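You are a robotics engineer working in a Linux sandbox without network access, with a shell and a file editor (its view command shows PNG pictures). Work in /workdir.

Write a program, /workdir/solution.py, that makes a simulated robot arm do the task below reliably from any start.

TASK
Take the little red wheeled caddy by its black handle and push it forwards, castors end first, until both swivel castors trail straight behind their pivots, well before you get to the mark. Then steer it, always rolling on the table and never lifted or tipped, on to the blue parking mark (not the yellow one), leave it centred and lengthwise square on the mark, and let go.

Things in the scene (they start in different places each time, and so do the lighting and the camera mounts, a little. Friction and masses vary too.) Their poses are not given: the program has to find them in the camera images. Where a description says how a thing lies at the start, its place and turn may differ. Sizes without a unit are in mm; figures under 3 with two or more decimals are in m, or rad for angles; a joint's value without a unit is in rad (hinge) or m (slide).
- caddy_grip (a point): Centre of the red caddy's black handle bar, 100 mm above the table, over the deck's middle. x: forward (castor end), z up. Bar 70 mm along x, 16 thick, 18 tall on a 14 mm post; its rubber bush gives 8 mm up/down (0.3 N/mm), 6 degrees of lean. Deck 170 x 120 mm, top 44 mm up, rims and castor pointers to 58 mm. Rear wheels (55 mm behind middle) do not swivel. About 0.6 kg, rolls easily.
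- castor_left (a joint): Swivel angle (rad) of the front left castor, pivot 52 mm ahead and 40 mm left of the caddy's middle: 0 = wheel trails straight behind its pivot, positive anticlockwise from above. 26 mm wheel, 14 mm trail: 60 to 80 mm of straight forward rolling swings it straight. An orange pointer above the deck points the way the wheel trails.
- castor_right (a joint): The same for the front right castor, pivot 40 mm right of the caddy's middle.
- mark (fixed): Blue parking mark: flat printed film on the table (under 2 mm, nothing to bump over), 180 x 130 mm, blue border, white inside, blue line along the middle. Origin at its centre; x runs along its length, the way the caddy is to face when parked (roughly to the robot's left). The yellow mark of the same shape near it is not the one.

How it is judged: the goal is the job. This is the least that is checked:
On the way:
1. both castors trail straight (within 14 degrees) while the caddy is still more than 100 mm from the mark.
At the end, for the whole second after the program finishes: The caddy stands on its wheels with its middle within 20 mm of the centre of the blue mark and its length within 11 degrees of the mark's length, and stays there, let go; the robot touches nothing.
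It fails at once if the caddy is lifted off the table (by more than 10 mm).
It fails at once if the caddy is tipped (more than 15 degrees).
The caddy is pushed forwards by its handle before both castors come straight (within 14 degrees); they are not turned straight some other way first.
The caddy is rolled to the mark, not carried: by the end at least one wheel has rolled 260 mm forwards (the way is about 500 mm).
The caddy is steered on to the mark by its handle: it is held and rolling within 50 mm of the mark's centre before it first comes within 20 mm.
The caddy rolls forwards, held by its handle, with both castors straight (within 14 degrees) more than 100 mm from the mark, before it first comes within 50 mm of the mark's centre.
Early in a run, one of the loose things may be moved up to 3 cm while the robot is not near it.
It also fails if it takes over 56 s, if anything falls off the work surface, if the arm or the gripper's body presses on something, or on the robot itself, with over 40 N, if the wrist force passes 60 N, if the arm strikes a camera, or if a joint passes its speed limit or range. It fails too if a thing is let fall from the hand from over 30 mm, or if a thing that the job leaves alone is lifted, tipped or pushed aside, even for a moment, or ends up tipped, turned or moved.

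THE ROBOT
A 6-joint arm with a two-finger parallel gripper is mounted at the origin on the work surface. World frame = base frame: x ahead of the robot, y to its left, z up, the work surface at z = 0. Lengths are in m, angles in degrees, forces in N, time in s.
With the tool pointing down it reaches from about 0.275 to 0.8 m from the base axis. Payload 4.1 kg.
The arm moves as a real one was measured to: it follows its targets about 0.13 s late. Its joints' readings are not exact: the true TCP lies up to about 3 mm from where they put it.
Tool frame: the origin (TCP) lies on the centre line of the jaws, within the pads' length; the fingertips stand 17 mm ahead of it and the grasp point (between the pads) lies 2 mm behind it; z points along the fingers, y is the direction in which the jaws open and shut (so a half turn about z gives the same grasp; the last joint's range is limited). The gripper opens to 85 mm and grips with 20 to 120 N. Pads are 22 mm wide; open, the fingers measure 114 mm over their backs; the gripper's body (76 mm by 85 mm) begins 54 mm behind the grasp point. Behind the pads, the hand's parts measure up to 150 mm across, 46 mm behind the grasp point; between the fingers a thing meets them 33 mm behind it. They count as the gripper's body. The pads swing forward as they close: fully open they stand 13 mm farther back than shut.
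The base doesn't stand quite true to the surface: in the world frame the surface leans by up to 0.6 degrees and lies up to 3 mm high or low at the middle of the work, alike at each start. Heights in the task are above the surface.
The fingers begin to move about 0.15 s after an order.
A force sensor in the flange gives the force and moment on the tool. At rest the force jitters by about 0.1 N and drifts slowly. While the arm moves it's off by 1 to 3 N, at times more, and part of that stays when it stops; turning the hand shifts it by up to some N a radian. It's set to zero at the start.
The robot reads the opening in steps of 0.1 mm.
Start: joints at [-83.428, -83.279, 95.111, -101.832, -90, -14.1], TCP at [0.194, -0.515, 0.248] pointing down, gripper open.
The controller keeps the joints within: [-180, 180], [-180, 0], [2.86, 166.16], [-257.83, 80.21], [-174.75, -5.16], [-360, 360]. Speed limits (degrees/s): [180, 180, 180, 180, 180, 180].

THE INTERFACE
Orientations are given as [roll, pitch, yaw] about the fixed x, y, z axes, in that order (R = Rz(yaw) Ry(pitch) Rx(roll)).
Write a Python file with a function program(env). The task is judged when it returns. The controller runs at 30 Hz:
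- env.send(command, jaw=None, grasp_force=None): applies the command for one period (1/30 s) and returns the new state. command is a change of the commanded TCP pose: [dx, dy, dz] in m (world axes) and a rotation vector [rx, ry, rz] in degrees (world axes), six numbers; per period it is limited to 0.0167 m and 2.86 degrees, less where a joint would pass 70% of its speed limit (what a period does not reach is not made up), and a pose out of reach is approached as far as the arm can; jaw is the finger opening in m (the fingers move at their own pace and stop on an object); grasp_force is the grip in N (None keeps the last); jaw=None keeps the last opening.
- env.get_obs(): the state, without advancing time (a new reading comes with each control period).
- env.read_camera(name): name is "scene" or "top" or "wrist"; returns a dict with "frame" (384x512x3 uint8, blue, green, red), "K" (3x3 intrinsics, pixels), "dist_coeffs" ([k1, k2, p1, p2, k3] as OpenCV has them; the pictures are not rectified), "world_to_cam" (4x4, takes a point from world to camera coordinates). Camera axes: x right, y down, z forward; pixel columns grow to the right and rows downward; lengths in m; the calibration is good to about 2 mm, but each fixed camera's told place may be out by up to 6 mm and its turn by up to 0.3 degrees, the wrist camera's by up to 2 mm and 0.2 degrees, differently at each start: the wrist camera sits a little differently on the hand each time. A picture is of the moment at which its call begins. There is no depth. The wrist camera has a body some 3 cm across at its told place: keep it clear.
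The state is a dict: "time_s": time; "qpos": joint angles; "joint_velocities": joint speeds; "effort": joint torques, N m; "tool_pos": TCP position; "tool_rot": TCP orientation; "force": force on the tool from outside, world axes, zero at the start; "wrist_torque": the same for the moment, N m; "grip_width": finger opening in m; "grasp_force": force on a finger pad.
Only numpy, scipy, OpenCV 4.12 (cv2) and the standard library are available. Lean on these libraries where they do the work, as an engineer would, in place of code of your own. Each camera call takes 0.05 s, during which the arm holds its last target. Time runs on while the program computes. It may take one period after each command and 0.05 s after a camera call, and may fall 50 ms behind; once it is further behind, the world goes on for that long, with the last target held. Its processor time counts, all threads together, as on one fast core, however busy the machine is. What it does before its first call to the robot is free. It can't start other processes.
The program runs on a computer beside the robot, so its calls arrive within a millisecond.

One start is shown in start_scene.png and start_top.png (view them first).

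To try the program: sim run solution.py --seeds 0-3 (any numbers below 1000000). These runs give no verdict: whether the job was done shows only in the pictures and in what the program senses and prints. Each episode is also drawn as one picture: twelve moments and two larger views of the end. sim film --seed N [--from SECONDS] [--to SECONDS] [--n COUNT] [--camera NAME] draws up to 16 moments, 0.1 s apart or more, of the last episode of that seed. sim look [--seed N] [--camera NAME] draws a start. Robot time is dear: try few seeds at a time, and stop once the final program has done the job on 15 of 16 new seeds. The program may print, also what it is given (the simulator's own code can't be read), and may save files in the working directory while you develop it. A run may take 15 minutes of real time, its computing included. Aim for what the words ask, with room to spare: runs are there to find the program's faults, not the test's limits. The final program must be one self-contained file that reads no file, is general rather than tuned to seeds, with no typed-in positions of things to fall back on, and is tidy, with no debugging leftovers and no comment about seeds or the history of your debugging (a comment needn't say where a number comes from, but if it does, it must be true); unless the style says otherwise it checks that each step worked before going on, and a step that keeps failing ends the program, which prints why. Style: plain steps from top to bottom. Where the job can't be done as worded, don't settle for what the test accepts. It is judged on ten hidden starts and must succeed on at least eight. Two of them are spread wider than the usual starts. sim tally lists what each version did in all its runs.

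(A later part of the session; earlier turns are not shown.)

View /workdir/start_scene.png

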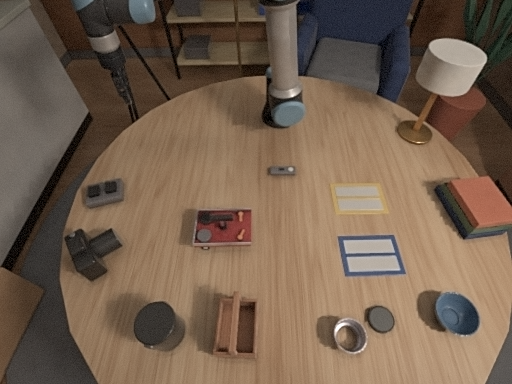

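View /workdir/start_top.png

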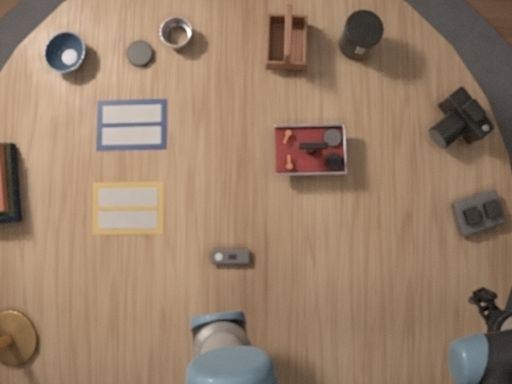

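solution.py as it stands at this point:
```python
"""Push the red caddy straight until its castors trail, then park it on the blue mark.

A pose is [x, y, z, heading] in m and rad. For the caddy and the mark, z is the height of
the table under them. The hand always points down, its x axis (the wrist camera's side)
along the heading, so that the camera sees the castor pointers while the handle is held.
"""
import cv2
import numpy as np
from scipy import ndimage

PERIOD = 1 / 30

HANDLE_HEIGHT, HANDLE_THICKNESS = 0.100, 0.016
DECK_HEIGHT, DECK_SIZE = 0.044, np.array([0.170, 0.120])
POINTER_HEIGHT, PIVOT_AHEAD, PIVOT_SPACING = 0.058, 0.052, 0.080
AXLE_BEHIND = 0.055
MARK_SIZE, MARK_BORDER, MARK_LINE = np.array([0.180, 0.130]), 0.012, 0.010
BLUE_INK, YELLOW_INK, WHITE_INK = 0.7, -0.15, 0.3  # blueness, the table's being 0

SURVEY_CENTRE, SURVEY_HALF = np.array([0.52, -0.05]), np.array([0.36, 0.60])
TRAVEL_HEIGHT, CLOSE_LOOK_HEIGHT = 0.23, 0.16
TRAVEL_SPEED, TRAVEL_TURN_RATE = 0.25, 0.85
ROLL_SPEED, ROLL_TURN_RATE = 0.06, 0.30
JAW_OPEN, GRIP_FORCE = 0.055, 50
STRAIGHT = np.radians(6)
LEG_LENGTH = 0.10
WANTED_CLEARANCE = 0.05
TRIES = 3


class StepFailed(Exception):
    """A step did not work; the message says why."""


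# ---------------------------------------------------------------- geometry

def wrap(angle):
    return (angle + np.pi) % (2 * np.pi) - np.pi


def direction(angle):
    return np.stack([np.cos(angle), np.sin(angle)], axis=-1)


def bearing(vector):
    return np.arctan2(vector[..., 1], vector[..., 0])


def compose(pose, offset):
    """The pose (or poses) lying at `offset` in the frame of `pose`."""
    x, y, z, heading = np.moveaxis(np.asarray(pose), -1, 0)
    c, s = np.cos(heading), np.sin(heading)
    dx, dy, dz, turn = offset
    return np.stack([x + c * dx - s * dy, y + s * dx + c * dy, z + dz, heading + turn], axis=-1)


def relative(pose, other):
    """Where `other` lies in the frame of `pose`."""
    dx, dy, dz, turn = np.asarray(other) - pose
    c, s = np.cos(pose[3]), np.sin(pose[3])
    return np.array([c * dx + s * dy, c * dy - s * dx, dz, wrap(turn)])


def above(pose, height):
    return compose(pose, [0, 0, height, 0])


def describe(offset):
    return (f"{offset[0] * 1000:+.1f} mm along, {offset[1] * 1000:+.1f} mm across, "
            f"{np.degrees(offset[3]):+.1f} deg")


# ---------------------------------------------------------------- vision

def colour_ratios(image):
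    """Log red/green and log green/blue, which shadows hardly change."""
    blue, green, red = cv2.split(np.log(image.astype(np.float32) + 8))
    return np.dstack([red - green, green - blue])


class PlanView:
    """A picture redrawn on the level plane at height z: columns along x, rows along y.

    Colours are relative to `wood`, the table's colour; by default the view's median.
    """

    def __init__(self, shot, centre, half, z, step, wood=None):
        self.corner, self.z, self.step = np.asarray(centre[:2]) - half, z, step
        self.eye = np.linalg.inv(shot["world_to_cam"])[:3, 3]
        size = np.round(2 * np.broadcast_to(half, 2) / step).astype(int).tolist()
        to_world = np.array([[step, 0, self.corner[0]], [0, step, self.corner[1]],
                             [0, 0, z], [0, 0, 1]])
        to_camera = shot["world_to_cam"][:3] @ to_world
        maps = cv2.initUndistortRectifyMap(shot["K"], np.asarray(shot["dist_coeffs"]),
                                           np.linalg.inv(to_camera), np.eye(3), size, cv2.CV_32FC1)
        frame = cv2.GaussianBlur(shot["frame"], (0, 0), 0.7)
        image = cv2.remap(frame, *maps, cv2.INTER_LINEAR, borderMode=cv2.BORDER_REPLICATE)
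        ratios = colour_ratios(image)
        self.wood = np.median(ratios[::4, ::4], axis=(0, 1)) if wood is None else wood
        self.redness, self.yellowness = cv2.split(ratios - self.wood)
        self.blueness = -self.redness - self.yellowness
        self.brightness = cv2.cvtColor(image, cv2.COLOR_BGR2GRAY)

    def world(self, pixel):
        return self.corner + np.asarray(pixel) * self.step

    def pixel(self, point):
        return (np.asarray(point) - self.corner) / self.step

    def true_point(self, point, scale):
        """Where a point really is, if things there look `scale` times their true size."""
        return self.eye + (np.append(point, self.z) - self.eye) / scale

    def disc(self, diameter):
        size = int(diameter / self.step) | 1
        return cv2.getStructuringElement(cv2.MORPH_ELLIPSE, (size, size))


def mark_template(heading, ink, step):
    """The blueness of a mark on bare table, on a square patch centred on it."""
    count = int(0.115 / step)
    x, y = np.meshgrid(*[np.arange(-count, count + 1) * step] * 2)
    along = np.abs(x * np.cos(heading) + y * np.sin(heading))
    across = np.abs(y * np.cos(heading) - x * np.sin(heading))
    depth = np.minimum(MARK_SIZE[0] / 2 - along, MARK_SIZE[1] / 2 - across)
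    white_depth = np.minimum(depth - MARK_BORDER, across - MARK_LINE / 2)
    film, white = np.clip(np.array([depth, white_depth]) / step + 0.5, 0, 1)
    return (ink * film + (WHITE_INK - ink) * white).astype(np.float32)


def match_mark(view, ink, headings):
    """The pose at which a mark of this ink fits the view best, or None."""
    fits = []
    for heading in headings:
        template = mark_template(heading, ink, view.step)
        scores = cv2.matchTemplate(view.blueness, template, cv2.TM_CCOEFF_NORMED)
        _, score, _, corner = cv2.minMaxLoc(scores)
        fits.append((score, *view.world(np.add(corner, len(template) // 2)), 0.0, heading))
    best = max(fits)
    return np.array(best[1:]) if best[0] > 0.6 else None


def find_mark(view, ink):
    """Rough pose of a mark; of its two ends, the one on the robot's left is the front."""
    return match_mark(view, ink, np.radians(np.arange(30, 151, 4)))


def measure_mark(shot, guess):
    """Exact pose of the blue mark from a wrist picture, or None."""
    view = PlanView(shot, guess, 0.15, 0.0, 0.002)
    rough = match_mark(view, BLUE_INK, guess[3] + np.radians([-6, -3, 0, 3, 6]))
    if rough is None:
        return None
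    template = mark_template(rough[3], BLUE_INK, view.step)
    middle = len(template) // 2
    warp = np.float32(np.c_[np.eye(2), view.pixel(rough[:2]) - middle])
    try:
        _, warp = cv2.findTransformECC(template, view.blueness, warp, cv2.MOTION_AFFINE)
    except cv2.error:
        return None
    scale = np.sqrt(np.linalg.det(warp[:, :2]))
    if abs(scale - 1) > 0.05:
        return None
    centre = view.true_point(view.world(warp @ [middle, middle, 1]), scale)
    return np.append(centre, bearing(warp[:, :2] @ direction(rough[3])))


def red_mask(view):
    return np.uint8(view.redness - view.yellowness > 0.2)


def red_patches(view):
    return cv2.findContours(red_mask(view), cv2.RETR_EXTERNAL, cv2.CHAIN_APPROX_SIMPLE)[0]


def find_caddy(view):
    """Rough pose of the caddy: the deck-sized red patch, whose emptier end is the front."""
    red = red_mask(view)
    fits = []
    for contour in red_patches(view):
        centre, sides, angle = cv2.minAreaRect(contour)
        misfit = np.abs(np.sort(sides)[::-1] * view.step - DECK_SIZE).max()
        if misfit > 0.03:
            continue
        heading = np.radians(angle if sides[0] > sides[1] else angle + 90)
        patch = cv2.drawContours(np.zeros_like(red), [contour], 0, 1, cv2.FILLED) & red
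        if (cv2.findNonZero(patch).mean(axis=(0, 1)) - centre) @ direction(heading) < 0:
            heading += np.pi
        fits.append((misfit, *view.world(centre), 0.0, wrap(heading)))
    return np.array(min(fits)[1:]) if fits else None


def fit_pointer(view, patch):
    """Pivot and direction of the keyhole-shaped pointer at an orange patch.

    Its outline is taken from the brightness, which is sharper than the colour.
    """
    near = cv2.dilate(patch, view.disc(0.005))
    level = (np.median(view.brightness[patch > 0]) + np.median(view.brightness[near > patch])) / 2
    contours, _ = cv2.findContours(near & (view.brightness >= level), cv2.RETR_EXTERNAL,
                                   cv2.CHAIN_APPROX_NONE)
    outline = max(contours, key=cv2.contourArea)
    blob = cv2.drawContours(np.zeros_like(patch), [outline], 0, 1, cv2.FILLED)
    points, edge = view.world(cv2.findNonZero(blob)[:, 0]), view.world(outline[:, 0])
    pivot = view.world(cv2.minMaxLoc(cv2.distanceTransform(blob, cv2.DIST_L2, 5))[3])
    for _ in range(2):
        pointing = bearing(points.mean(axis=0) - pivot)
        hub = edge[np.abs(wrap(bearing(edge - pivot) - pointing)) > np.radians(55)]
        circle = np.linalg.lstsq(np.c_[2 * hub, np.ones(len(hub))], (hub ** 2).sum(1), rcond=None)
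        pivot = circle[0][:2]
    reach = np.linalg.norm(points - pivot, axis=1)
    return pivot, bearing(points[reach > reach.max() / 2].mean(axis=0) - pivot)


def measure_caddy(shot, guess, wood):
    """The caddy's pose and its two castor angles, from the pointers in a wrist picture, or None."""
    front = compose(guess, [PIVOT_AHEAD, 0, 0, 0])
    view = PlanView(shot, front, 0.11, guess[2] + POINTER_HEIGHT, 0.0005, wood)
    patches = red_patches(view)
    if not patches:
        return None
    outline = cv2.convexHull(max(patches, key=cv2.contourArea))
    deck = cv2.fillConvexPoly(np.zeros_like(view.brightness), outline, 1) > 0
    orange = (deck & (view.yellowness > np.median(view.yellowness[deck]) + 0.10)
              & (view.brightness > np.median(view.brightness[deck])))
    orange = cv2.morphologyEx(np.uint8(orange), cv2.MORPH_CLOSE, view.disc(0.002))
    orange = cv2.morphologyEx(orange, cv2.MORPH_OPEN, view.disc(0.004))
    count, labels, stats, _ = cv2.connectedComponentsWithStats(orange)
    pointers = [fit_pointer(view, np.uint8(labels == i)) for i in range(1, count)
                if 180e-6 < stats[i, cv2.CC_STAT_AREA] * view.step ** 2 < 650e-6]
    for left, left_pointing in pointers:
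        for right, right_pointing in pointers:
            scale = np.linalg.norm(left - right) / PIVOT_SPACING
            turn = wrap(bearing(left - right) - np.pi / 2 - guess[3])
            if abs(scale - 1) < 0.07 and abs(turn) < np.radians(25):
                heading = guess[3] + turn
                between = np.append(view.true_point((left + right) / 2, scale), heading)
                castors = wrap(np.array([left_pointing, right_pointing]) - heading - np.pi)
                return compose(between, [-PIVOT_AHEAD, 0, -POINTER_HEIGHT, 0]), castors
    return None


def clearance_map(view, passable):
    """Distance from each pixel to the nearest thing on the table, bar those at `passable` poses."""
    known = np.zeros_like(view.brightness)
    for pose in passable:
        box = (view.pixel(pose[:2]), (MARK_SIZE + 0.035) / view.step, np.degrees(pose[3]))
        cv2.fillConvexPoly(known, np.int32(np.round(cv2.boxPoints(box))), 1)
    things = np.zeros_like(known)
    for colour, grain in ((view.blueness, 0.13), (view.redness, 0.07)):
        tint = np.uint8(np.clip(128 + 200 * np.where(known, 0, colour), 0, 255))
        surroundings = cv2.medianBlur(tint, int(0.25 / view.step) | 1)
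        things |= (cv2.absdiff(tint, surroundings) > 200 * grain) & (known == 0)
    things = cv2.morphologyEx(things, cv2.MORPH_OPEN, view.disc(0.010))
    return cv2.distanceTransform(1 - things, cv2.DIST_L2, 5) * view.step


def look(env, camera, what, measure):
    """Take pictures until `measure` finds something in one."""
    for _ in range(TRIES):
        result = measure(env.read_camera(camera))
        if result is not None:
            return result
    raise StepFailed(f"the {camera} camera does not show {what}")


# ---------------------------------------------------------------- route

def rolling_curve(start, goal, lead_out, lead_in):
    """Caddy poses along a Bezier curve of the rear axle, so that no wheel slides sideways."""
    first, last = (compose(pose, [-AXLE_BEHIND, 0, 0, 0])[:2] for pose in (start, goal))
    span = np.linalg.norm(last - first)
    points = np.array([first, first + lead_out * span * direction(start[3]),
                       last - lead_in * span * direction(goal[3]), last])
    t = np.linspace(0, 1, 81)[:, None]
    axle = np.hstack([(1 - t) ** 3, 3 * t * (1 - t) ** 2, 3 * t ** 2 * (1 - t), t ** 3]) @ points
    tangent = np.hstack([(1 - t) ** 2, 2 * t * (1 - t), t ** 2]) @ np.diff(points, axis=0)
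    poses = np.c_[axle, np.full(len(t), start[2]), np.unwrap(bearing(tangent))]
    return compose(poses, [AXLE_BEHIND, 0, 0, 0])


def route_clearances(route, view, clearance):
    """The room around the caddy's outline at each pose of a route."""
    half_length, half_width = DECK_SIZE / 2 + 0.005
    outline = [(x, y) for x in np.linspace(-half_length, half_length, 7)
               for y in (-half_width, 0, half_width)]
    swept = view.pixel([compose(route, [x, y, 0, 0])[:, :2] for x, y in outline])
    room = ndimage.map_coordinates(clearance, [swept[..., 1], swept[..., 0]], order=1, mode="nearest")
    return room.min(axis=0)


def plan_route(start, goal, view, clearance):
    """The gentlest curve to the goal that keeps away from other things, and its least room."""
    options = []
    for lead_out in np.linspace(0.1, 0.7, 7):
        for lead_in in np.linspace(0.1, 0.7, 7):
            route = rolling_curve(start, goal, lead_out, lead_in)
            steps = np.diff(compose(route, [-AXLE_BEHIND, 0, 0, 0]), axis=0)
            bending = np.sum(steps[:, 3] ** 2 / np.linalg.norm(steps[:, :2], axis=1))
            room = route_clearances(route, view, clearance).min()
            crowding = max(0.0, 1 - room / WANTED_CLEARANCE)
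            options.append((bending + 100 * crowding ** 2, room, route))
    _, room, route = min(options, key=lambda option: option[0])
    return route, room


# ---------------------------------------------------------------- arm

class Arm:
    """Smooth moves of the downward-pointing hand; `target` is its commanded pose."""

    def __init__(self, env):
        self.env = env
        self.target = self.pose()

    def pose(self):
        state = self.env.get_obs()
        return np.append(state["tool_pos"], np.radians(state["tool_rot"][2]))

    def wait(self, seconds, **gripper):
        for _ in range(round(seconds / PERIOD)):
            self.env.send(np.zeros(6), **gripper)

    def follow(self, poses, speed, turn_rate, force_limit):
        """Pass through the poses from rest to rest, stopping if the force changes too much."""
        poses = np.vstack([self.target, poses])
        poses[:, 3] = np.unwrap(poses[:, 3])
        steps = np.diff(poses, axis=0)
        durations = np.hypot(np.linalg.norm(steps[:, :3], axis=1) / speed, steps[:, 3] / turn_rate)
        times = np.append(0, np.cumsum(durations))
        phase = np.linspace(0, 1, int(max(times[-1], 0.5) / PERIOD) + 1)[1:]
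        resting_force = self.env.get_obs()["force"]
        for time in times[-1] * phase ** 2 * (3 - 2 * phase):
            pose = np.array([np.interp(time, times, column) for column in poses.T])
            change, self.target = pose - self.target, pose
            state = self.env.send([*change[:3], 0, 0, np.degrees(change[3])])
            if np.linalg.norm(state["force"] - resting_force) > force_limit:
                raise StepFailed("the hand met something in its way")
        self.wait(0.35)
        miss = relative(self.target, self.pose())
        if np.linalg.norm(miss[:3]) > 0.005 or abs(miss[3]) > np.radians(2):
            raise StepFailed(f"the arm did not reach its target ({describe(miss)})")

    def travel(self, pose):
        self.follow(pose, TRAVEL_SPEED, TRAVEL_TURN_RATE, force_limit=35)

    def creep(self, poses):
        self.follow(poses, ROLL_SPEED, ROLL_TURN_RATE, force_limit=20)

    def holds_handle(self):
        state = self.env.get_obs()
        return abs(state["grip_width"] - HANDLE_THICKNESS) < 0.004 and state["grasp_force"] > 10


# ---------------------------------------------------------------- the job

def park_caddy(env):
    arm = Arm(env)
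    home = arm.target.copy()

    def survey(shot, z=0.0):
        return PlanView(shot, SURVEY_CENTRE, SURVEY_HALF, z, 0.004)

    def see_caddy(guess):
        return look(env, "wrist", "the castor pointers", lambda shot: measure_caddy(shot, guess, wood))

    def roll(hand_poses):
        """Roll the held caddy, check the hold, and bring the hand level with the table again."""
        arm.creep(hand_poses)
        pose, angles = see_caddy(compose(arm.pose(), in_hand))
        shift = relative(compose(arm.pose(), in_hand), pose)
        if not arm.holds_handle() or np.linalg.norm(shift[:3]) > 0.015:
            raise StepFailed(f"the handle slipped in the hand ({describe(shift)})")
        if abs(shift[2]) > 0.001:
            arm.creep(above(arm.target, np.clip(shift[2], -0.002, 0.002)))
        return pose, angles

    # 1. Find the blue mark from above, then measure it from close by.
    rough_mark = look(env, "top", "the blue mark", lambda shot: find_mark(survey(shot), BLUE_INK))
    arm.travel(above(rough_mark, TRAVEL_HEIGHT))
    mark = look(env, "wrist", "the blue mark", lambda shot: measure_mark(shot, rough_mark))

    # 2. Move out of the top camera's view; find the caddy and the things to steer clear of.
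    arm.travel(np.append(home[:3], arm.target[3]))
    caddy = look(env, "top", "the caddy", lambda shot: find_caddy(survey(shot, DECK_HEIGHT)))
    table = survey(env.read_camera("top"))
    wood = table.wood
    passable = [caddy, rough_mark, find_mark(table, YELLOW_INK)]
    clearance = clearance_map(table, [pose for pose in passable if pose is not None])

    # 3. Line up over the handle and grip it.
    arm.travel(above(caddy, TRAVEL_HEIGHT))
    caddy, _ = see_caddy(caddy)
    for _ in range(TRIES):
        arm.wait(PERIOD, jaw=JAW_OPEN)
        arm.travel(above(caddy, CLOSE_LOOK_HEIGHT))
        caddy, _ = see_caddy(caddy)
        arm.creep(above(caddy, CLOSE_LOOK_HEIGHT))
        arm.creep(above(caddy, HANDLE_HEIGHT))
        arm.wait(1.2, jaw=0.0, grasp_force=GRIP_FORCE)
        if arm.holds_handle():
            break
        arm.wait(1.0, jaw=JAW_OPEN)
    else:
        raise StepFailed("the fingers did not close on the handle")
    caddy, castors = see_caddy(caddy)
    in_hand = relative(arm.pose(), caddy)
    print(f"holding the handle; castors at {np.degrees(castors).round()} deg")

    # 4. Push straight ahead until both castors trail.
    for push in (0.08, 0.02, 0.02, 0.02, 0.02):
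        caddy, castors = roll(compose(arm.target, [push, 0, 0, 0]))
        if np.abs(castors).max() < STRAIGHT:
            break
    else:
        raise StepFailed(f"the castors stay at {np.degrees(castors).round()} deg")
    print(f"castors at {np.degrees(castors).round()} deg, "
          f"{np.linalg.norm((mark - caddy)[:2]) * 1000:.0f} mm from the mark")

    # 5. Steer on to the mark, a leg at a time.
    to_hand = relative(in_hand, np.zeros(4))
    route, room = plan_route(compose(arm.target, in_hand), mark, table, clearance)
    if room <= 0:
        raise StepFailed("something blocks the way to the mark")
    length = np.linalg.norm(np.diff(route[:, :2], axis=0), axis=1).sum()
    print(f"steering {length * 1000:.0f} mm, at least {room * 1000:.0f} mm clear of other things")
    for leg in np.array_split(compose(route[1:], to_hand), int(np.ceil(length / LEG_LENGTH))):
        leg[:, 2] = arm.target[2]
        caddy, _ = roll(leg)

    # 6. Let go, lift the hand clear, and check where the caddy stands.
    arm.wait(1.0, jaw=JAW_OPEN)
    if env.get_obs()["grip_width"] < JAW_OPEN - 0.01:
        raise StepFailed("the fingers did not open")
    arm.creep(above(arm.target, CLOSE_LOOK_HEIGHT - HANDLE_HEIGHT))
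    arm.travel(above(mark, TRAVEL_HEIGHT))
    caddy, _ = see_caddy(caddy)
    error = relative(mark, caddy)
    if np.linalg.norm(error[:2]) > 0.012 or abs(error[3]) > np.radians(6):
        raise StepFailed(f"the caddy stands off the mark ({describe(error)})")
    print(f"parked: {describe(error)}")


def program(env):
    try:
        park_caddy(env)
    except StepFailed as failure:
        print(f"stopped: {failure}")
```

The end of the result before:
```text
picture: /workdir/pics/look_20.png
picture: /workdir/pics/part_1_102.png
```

```bash
cd /workdir; cat > an5.py <<'E'
from solution import *
import solution,glob,pickle,time,itertools
from scipy.special import comb
from scipy.optimize import minimize
top=pickle.load(open(sorted(glob.glob('d/a_*'))[0],'rb'))[0][2]['top']
out=[]
for k in (20,11,4,2):
    s=dict(top,frame=cv2.imread(f'pics/look_{k}.png'))
    v=PlanView(s,SURVEY_CENTRE,SURVEY_HALF,0,.004);m=find_mark(v,BLUE_INK);y=find_mark(v,YELLOW_INK);c=find_caddy(PlanView(s,SURVEY_CENTRE,SURVEY_HALF,0.044,.004))
    cl=clearance_map(v,[m,y,c]);print(m,measure_mark(s,m));m=measure_mark(s,m)
    st=compose(c,[.08,0,0,0]);r,room=plan_route(st,m,v,cl)
    print(k,room,'goal',route_clearances(m[None],v,cl))
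    def curve(a,b,w):
        f,l=(compose(p,[-.055,0,0,0])[:2] for p in (st,m));sp=np.linalg.norm(l-f)
        P=np.array([f,f+a*sp*direction(st[3]),(f+l)/2+w*sp*direction(bearing(l-f)+np.pi/2),l-b*sp*direction(m[3]),l])
        from scipy.interpolate import BPoly
        B=BPoly(P[:,None],[0,1]);t=np.linspace(0,1,81)
        return compose(np.c_[B(t),0*t,np.unwrap(bearing(B(t,1)))],[.055,0,0,0])
    O=[]
    for p in itertools.product(np.linspace(.06,.46,6),np.linspace(.06,.46,6),np.linspace(-.3,.3,9)):
        q=curve(*p);d=np.diff(compose(q,[-.055,0,0,0]),axis=0);bend=np.sum(d[:,3]**2/np.linalg.norm(d[:,:2],axis=1));ro=route_clearances(q,v,cl).min()
        O.append((bend+100*max(0,1-ro/.05)**2,ro,bend,p))
    print(min(O),max(O,key=lambda o:o[1]));q=curve(*min(O)[3])
    for rr in (r,q):
        im=cv2.cvtColor(v.brightness,cv2.COLOR_GRAY2BGR);im[cl==0]=(0,0,255)
        for p in rr[::8]: cv2.polylines(im,[np.int32(cv2.boxPoints((v.pixel(p[:2]),DECK_SIZE/.004,np.degrees(p[3]))))],1,(0,255,0))
        out.append(im[60:270,:140])
cv2.imwrite('m.png',cv2.resize(np.vstack([np.hstack(out[:4]),np.hstack(out[4:])]),None,fx=2.5,fy=2.5))
E
python3 an5.py
```

View /workdir/m.png

```text
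[0.432      0.25       0.         1.50098316] [ 0.43216453  0.25679164 -0.02578837  1.49435662]
20 0.019930461 goal [0.02862202]
(np.float64(49.721940735418535), np.float32(0.018435422), np.float64(9.869035461981035), (np.float64(0.06), np.float64(0.14), np.float64(-0.07500000000000001))) (np.float64(151.9428213910929), np.float32(0.022415072), np.float64(121.50569141672767), (np.float64(0.06), np.float64(0.06), np.float64(-0.3)))
[0.496      0.218      0.         1.36135682] [ 0.49724187  0.22035625 -0.01797649  1.38528146]
11 0.0394004 goal [0.05369303]
(np.float64(13.033866095480475), np.float32(0.04403169), np.float64(11.609037804541144), (np.float64(0.14), np.float64(0.14), np.float64(-0.07500000000000001))) (np.float64(83.3175460654899), np.float32(0.053693034), np.float64(83.3175460654899), (np.float64(0.06), np.float64(0.06), np.float64(-0.3)))
[0.46       0.218      0.         1.36135682] [ 0.46025005  0.22476105 -0.02904839  1.36668529]
4 0.043867514 goal [0.05534776]
(np.float64(8.404055532662536), np.float32(0.04409909), np.float64(7.011225756852294), (np.float64(0.22), np.float64(0.14), np.float64(0.0))) (np.float64(106.85177459358621), np.float32(0.053377315), np.float64(106.85177459358621), (np.float64(0.46), np.float64(0.06), np.float64(-0.3)))
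[0.448      0.226      0.         1.36135682] [ 0.44877981  0.22903992 -0.01566146  1.37428408]
2 0.054028098 goal [0.07359508]
(np.float64(1.4853645160816171), np.float32(0.04851757), np.float64(1.3974605545423486), (np.float64(0.14), np.float64(0.22), np.float64(0.0))) (np.float64(52.08720828622887), np.float32(0.07024747), np.float64(52.08720828622887), (np.float64(0.06), np.float64(0.06), np.float64(-0.3)))
```

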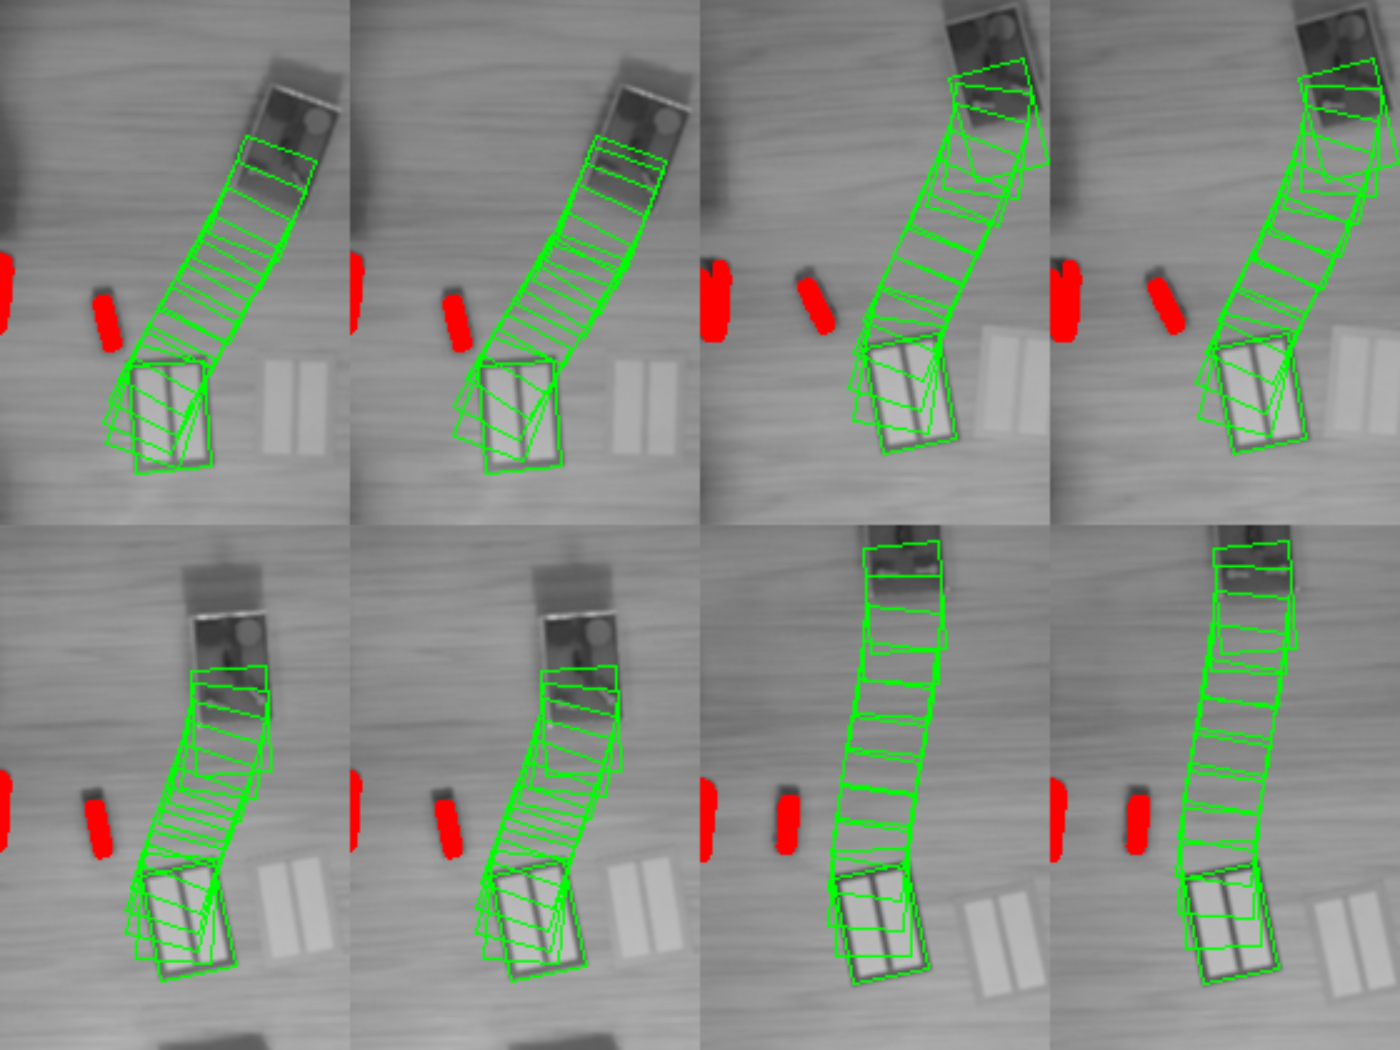

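```bash
cd /workdir; python3 - <<'E'
s=open('solution.py').read()
s=s.replace('''    """Distance from each pixel to the nearest thing on the table, bar those at `passable` poses."""''','''    """Distance from each pixel to the nearest thing, bar the `passable` (pose, size) patches."""''')
s=s.replace('''    for pose in passable:
        box = (view.pixel(pose[:2]), (MARK_SIZE + 0.035) / view.step, np.degrees(pose[3]))''','''    for pose, size in passable:
        box = (view.pixel(pose[:2]), size / view.step, np.degrees(pose[3]))''')
s=s.replace('''    passable = [caddy, rough_mark, find_mark(table, YELLOW_INK)]
    clearance = clearance_map(table, [pose for pose in passable if pose is not None])
''','''    marks = [pose for pose in (rough_mark, find_mark(table, YELLOW_INK)) if pose is not None]
    passable = [(caddy, DECK_SIZE + 0.045)] + [(pose, MARK_SIZE + 0.02) for pose in marks]
    clearance = clearance_map(table, passable)
    table.corner += (mark - rough_mark)[:2]  # takes out the top camera's mounting error
''')
s=s.replace("at least {room * 1000:.0f} mm clear","about {room * 1000:.0f} mm clear")
s=s.replace('''        hub = edge''','''        hub = edge''')
open('solution.py','w').write(s)
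E
sim run solution.py --seeds 102; sim run solution.py --seeds 200-203;  sim run solution.py --seeds 204-207
```

```text
seed 102: ran (31.42 s)
  peaks (forces smoothed over 0.04 s; joint_speed as a share of its limit): {'wrist_N': 2.1, 'joint_speed': 0.35}
  printed:
    holding the handle; castors at [ 87. -47.] deg
    castors at [1. 0.] deg, 374 mm from the mark
    steering 391 mm, about 16 mm clear of other things
    parked: +0.1 mm along, -0.3 mm across, +0.2 deg
seed 102 drawn, picture: /workdir/pics/film_18_102.png
1 run
seed 200: ran (33.87 s)
  peaks (forces smoothed over 0.04 s; joint_speed as a share of its limit): {'wrist_N': 1.91, 'joint_speed': 0.35}
  printed:
    holding the handle; castors at [118. -81.] deg
    castors at [ 2. -1.] deg, 474 mm from the mark
    steering 494 mm, about 48 mm clear of other things
    parked: -0.1 mm along, -0.2 mm across, +0.0 deg
seed 201: ran (33.72 s, 0.05 s of it while the program computed)
  peaks (forces smoothed over 0.04 s; joint_speed as a share of its limit): {'wrist_N': 1.85, 'joint_speed': 0.36}
  printed:
    holding the handle; castors at [ 41. -59.] deg
    castors at [ 0. -0.] deg, 488 mm from the mark
    steering 495 mm, about 105 mm clear of other things
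    parked: -0.0 mm along, -0.5 mm across, +0.1 deg
seed 202: ran (32.17 s)
  peaks (forces smoothed over 0.04 s; joint_speed as a share of its limit): {'wrist_N': 1.92, 'joint_speed': 0.35}
  printed:
    holding the handle; castors at [ 72. -78.] deg
    castors at [ 1. -0.] deg, 419 mm from the mark
    steering 426 mm, about 134 mm clear of other things
    parked: +0.1 mm along, -0.1 mm across, +0.0 deg
seed 203: ran (30.02 s)
  peaks (forces smoothed over 0.04 s; joint_speed as a share of its limit): {'wrist_N': 1.89, 'joint_speed': 0.34}
  printed:
    holding the handle; castors at [ 113. -109.] deg
    castors at [ 2. -0.] deg, 363 mm from the mark
    steering 375 mm, about 63 mm clear of other things
    parked: +0.1 mm along, +0.0 mm across, +0.2 deg
seed 200 drawn, picture: /workdir/pics/film_22_200.png
seed 201 drawn, picture: /workdir/pics/film_22_201.png
seed 202 drawn, picture: /workdir/pics/film_22_202.png
seed 203 drawn, picture: /workdir/pics/film_22_203.png
4 run
seed 204: ran (32.73 s)
  peaks (forces smoothed over 0.04 s; joint_speed as a share of its limit): {'wrist_N': 2.06, 'joint_speed': 0.35}
  printed:
    holding the handle; castors at [  60. -109.] deg
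    castors at [ 1. -1.] deg, 470 mm from the mark
    steering 482 mm, about 48 mm clear of other things
    parked: -0.3 mm along, +0.1 mm across, +0.1 deg
seed 205: ran (29.3 s, 0.05 s of it while the program computed)
  peaks (forces smoothed over 0.04 s; joint_speed as a share of its limit): {'wrist_N': 2.05, 'joint_speed': 0.34}
  printed:
    holding the handle; castors at [114. -48.] deg
    castors at [1. 0.] deg, 310 mm from the mark
    steering 315 mm, about 67 mm clear of other things
    parked: +0.0 mm along, -0.5 mm across, +0.2 deg
seed 206: ran (31.5 s)
  peaks (forces smoothed over 0.04 s; joint_speed as a share of its limit): {'wrist_N': 2.16, 'joint_speed': 0.34}
  printed:
    holding the handle; castors at [ 49. -55.] deg
    castors at [1. 0.] deg, 392 mm from the mark
    steering 403 mm, about 39 mm clear of other things
    parked: +0.1 mm along, -0.1 mm across, +0.2 deg
seed 207: ran (30.93 s)
  peaks (forces smoothed over 0.04 s; joint_speed as a share of its limit): {'wrist_N': 2.11, 'joint_speed': 0.35}
  printed:
    holding the handle; castors at [  87. -122.] deg
    castors at [ 3. -1.] deg, 419 mm from the mark
    steering 421 mm, about 47 mm clear of other things
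    parked: -0.3 mm along, +0.4 mm across, +0.1 deg
seed 204 drawn, picture: /workdir/pics/film_26_204.png
seed 205 drawn, picture: /workdir/pics/film_26_205.png
seed 206 drawn, picture: /workdir/pics/film_26_206.png
seed 207 drawn, picture: /workdir/pics/film_26_207.png
4 run
```

```bash
cd /workdir; sim run solution.py --seeds 208-211;  sim run solution.py --seeds 212-215; sim tally
python3 -c "
import cv2,numpy as np,glob
I=[cv2.imread(glob.glob(f'pics/film_*_{s}.png')[0]) for s in range(200,216)]
T=[np.hstack([i[0:225,0:300],i[450:675,900:1200],cv2.resize(i[675:1125,150:480],(165,225))]) for i in I]
for k in (0,1): cv2.imwrite(f'e{k}.png',cv2.resize(np.vstack([np.hstack(T[k*8+j*2:k*8+j*2+2]) for j in range(4)]),None,fx=1.3,fy=1.3))"
```

View /workdir/e0.png

View /workdir/e1.png

```text
seed 208: ran (36.27 s)
  peaks (forces smoothed over 0.04 s; joint_speed as a share of its limit): {'wrist_N': 1.77, 'joint_speed': 0.34}
  printed:
    holding the handle; castors at [ 62. -46.] deg
    castors at [ 1. -0.] deg, 596 mm from the mark
    steering 602 mm, about 98 mm clear of other things
    parked: +0.2 mm along, -0.3 mm across, +0.2 deg
seed 209: ran (32.2 s)
  peaks (forces smoothed over 0.04 s; joint_speed as a share of its limit): {'wrist_N': 2.07, 'joint_speed': 0.29}
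  printed:
    holding the handle; castors at [ 68. -46.] deg
    castors at [ 1. -0.] deg, 426 mm from the mark
    steering 426 mm, about 103 mm clear of other things
    parked: -0.2 mm along, -0.4 mm across, +0.3 deg
seed 210: ran (33.77 s)
  peaks (forces smoothed over 0.04 s; joint_speed as a share of its limit): {'wrist_N': 1.96, 'joint_speed': 0.29}
  printed:
    holding the handle; castors at [116. -67.] deg
    castors at [ 2. -0.] deg, 460 mm from the mark
    steering 467 mm, about 125 mm clear of other things
    parked: +0.1 mm along, -0.5 mm across, +0.1 deg
seed 211: ran (33.12 s)
  peaks (forces smoothed over 0.04 s; joint_speed as a share of its limit): {'wrist_N': 1.8, 'joint_speed': 0.35}
  printed:
    holding the handle; castors at [ 98. -89.] deg
    castors at [ 1. -1.] deg, 502 mm from the mark
    steering 506 mm, about 53 mm clear of other things
    parked: -0.2 mm along, -0.3 mm across, -0.1 deg
seed 208 drawn, picture: /workdir/pics/film_30_208.png
seed 209 drawn, picture: /workdir/pics/film_30_209.png
seed 210 drawn, picture: /workdir/pics/film_30_210.png
seed 211 drawn, picture: /workdir/pics/film_30_211.png
4 run
seed 212: ran (33.13 s)
  peaks (forces smoothed over 0.04 s; joint_speed as a share of its limit): {'wrist_N': 1.86, 'joint_speed': 0.28}
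  printed:
    holding the handle; castors at [  89. -112.] deg
    castors at [ 1. -1.] deg, 463 mm from the mark
    steering 469 mm, about 97 mm clear of other things
    parked: -0.6 mm along, -0.6 mm across, +0.0 deg
seed 213: ran (33.13 s)
  peaks (forces smoothed over 0.04 s; joint_speed as a share of its limit): {'wrist_N': 2.11, 'joint_speed': 0.29}
  printed:
    holding the handle; castors at [  73. -101.] deg
    castors at [ 1. -1.] deg, 438 mm from the mark
    steering 441 mm, about 115 mm clear of other things
    parked: +0.1 mm along, -0.5 mm across, -0.1 deg
seed 214: ran (32.13 s)
  peaks (forces smoothed over 0.04 s; joint_speed as a share of its limit): {'wrist_N': 1.74, 'joint_speed': 0.35}
  printed:
    holding the handle; castors at [ 98. -79.] deg
    castors at [ 1. -0.] deg, 451 mm from the mark
    steering 456 mm, about 43 mm clear of other things
    parked: -0.4 mm along, -0.5 mm across, +0.1 deg
seed 215: ran (33.12 s)
  peaks (forces smoothed over 0.04 s; joint_speed as a share of its limit): {'wrist_N': 1.82, 'joint_speed': 0.33}
  printed:
    holding the handle; castors at [ 95. -44.] deg
    castors at [1. 0.] deg, 511 mm from the mark
    steering 512 mm, about 97 mm clear of other things
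    parked: -0.6 mm along, -0.5 mm across, +0.3 deg
seed 212 drawn, picture: /workdir/pics/film_34_212.png
seed 213 drawn, picture: /workdir/pics/film_34_213.png
seed 214 drawn, picture: /workdir/pics/film_34_214.png
seed 215 drawn, picture: /workdir/pics/film_34_215.png
4 run
version 1, probe.py: 1 runs, on seeds 0; peak wrist force 0 N, highest fall 0 mm, largest shift of a thing to be left alone 0 mm
version 2, probe.py: 3 runs, on seeds 1-3; peak wrist force 1 N, highest fall 0 mm, largest shift of a thing to be left alone 0 mm
version 3, dev.py: 1 runs, on seeds 4; peak wrist force 2 N, highest fall 0 mm, largest shift of a thing to be left alone 0 mm
version 4, dev.py: 4 runs, on seeds 10-11,13,18; peak wrist force 2 N, highest fall 0 mm, largest shift of a thing to be left alone 0 mm
version 5, solution.py: 8 runs, on seeds 100-107; peak wrist force 2 N, highest fall 0 mm, largest shift of a thing to be left alone 0 mm
version 6, solution.py as it stands: 17 runs, on seeds 102,200-215; peak wrist force 2 N, highest fall 0 mm, largest shift of a thing to be left alone 0 mm
```

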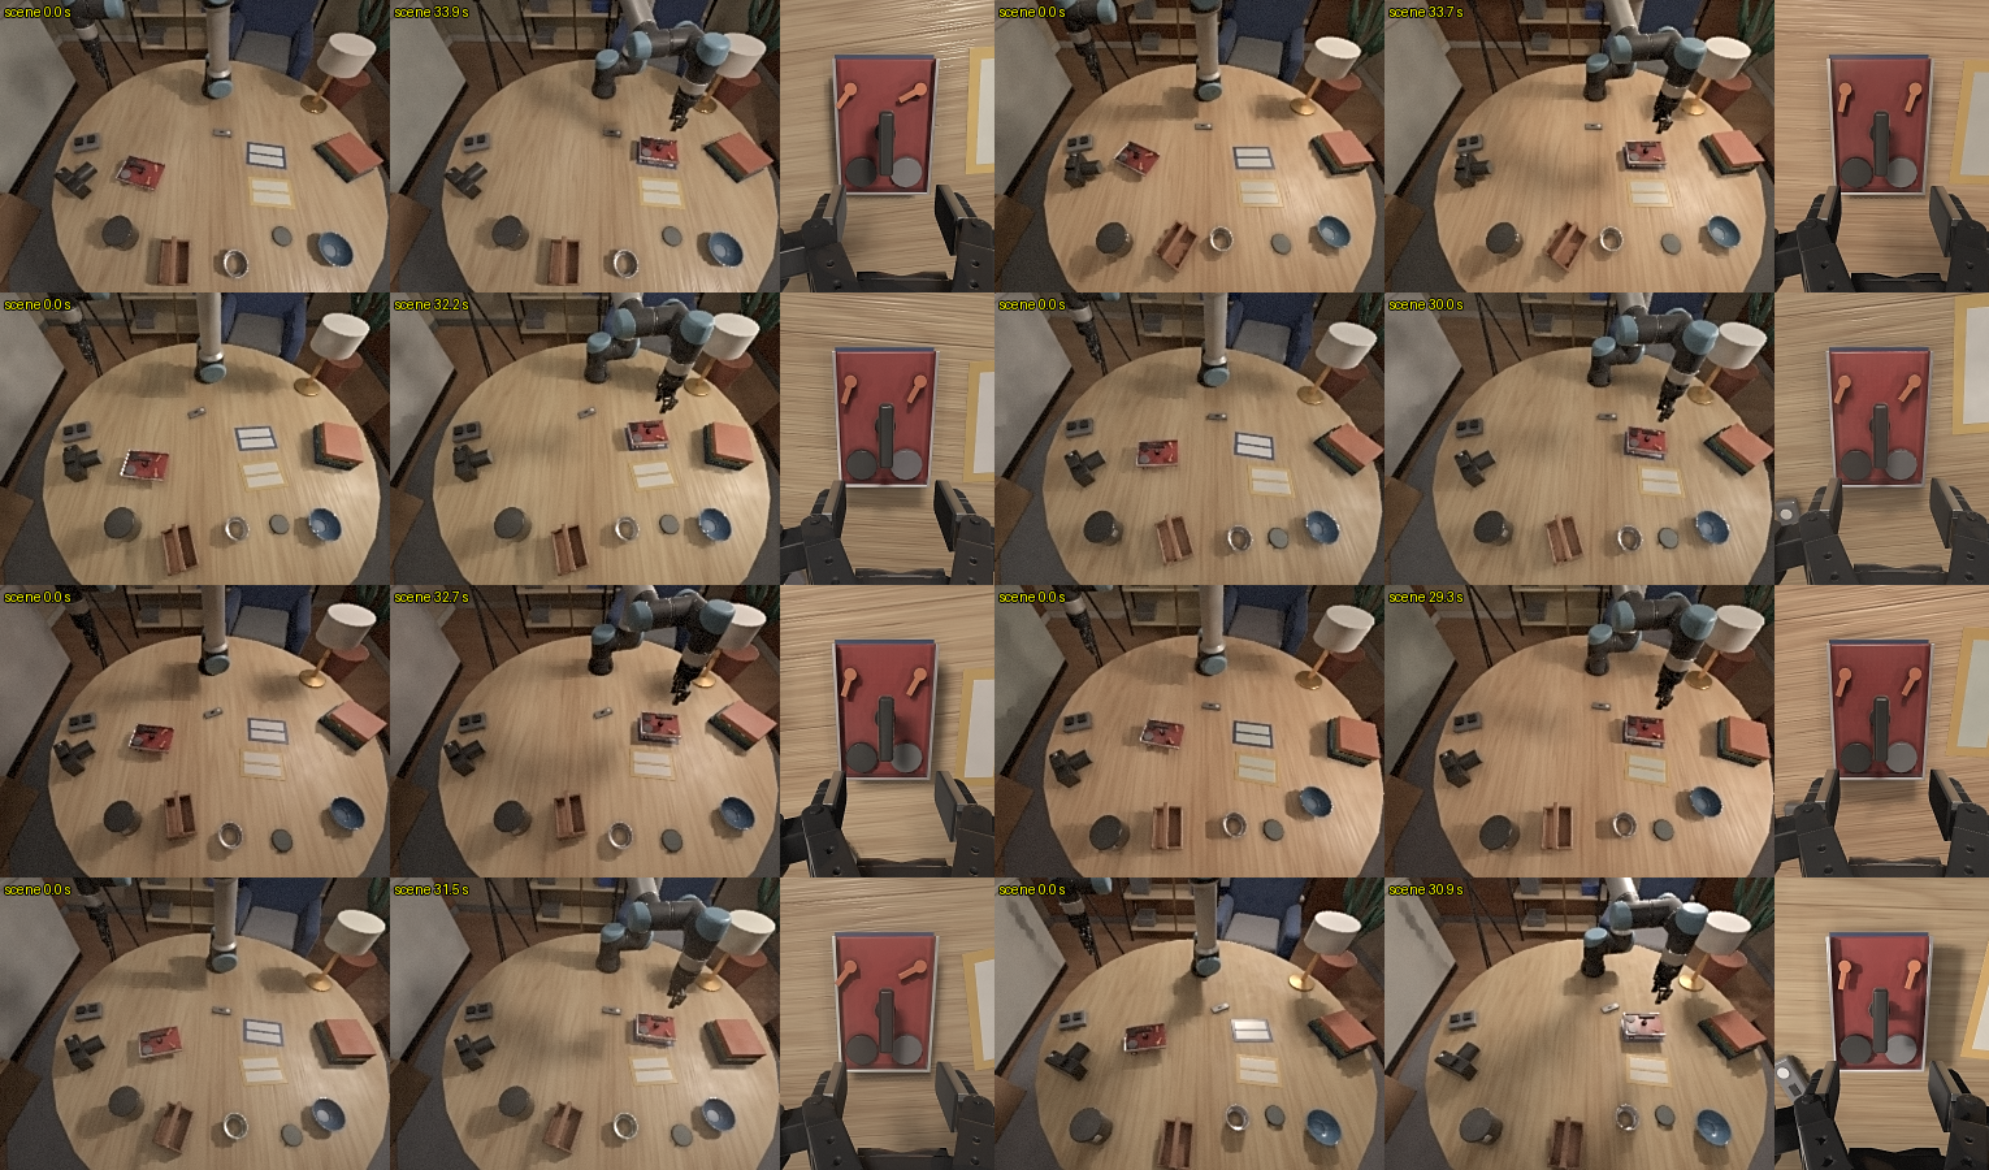

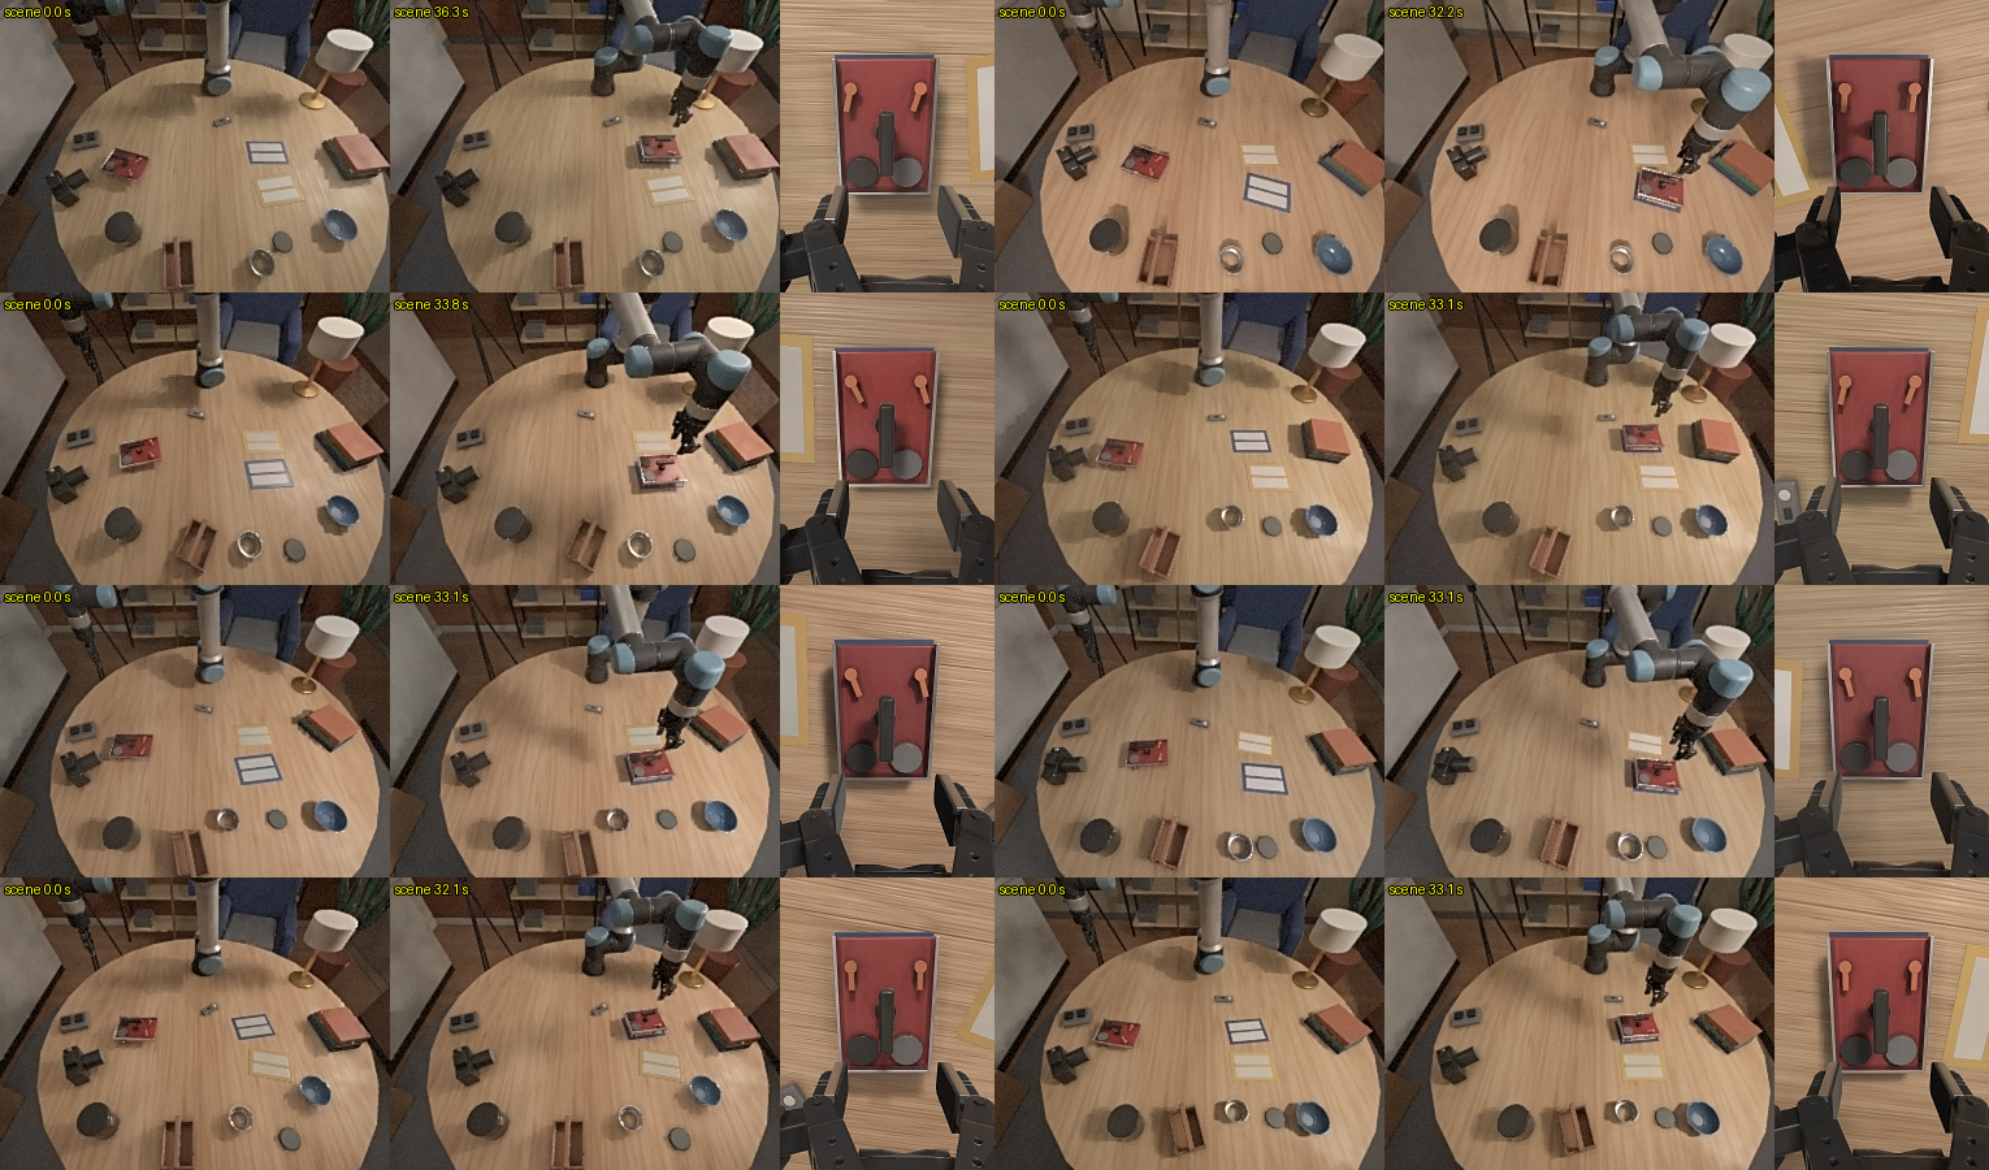

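```bash
cd /workdir; rm -rf an*.py common.py dev.py tail.py probe.py d m.png z.png e0.png e1.png __pycache__; grep -nEi "seed|debug|pickle|open\(|todo" solution.py; sed -n '/^def park_caddy/,$p' solution.py; ls
```

```text
def park_caddy(env):
    arm = Arm(env)
    home = arm.target.copy()

    def survey(shot, z=0.0):
        return PlanView(shot, SURVEY_CENTRE, SURVEY_HALF, z, 0.004)

    def see_caddy(guess):
        return look(env, "wrist", "the castor pointers", lambda shot: measure_caddy(shot, guess, wood))

    def roll(hand_poses):
        """Roll the held caddy, check the hold, and bring the hand level with the table again."""
        arm.creep(hand_poses)
        pose, angles = see_caddy(compose(arm.pose(), in_hand))
        shift = relative(compose(arm.pose(), in_hand), pose)
        if not arm.holds_handle() or np.linalg.norm(shift[:3]) > 0.015:
            raise StepFailed(f"the handle slipped in the hand ({describe(shift)})")
        if abs(shift[2]) > 0.001:
            arm.creep(above(arm.target, np.clip(shift[2], -0.002, 0.002)))
        return pose, angles

    # 1. Find the blue mark from above, then measure it from close by.
    rough_mark = look(env, "top", "the blue mark", lambda shot: find_mark(survey(shot), BLUE_INK))
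    arm.travel(above(rough_mark, TRAVEL_HEIGHT))
    mark = look(env, "wrist", "the blue mark", lambda shot: measure_mark(shot, rough_mark))

    # 2. Move out of the top camera's view; find the caddy and the things to steer clear of.
    arm.travel(np.append(home[:3], arm.target[3]))
    caddy = look(env, "top", "the caddy", lambda shot: find_caddy(survey(shot, DECK_HEIGHT)))
    table = survey(env.read_camera("top"))
    wood = table.wood
    marks = [pose for pose in (rough_mark, find_mark(table, YELLOW_INK)) if pose is not None]
    passable = [(caddy, DECK_SIZE + 0.045)] + [(pose, MARK_SIZE + 0.02) for pose in marks]
    clearance = clearance_map(table, passable)
    table.corner += (mark - rough_mark)[:2]  # takes out the top camera's mounting error

    # 3. Line up over the handle and grip it.
    arm.travel(above(caddy, TRAVEL_HEIGHT))
    caddy, _ = see_caddy(caddy)
    for _ in range(TRIES):
        arm.wait(PERIOD, jaw=JAW_OPEN)
        arm.travel(above(caddy, CLOSE_LOOK_HEIGHT))
        caddy, _ = see_caddy(caddy)
        arm.creep(above(caddy, CLOSE_LOOK_HEIGHT))
        arm.creep(above(caddy, HANDLE_HEIGHT))
        arm.wait(1.2, jaw=0.0, grasp_force=GRIP_FORCE)
        if arm.holds_handle():
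            break
        arm.wait(1.0, jaw=JAW_OPEN)
    else:
        raise StepFailed("the fingers did not close on the handle")
    caddy, castors = see_caddy(caddy)
    in_hand = relative(arm.pose(), caddy)
    print(f"holding the handle; castors at {np.degrees(castors).round()} deg")

    # 4. Push straight ahead until both castors trail.
    for push in (0.08, 0.02, 0.02, 0.02, 0.02):
        caddy, castors = roll(compose(arm.target, [push, 0, 0, 0]))
        if np.abs(castors).max() < STRAIGHT:
            break
    else:
        raise StepFailed(f"the castors stay at {np.degrees(castors).round()} deg")
    print(f"castors at {np.degrees(castors).round()} deg, "
          f"{np.linalg.norm((mark - caddy)[:2]) * 1000:.0f} mm from the mark")

    # 5. Steer on to the mark, a leg at a time.
    to_hand = relative(in_hand, np.zeros(4))
    route, room = plan_route(compose(arm.target, in_hand), mark, table, clearance)
    if room <= 0:
        raise StepFailed("something blocks the way to the mark")
    length = np.linalg.norm(np.diff(route[:, :2], axis=0), axis=1).sum()
    print(f"steering {length * 1000:.0f} mm, about {room * 1000:.0f} mm clear of other things")
    for leg in np.array_split(compose(route[1:], to_hand), int(np.ceil(length / LEG_LENGTH))):
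        leg[:, 2] = arm.target[2]
        caddy, _ = roll(leg)

    # 6. Let go, lift the hand clear, and check where the caddy stands.
    arm.wait(1.0, jaw=JAW_OPEN)
    if env.get_obs()["grip_width"] < JAW_OPEN - 0.01:
        raise StepFailed("the fingers did not open")
    arm.creep(above(arm.target, CLOSE_LOOK_HEIGHT - HANDLE_HEIGHT))
    arm.travel(above(mark, TRAVEL_HEIGHT))
    caddy, _ = see_caddy(caddy)
    error = relative(mark, caddy)
    if np.linalg.norm(error[:2]) > 0.012 or abs(error[3]) > np.radians(6):
        raise StepFailed(f"the caddy stands off the mark ({describe(error)})")
    print(f"parked: {describe(error)}")


def program(env):
    try:
        park_caddy(env)
    except StepFailed as failure:
        print(f"stopped: {failure}")
pics
solution.py
start_scene.png
start_top.png
```

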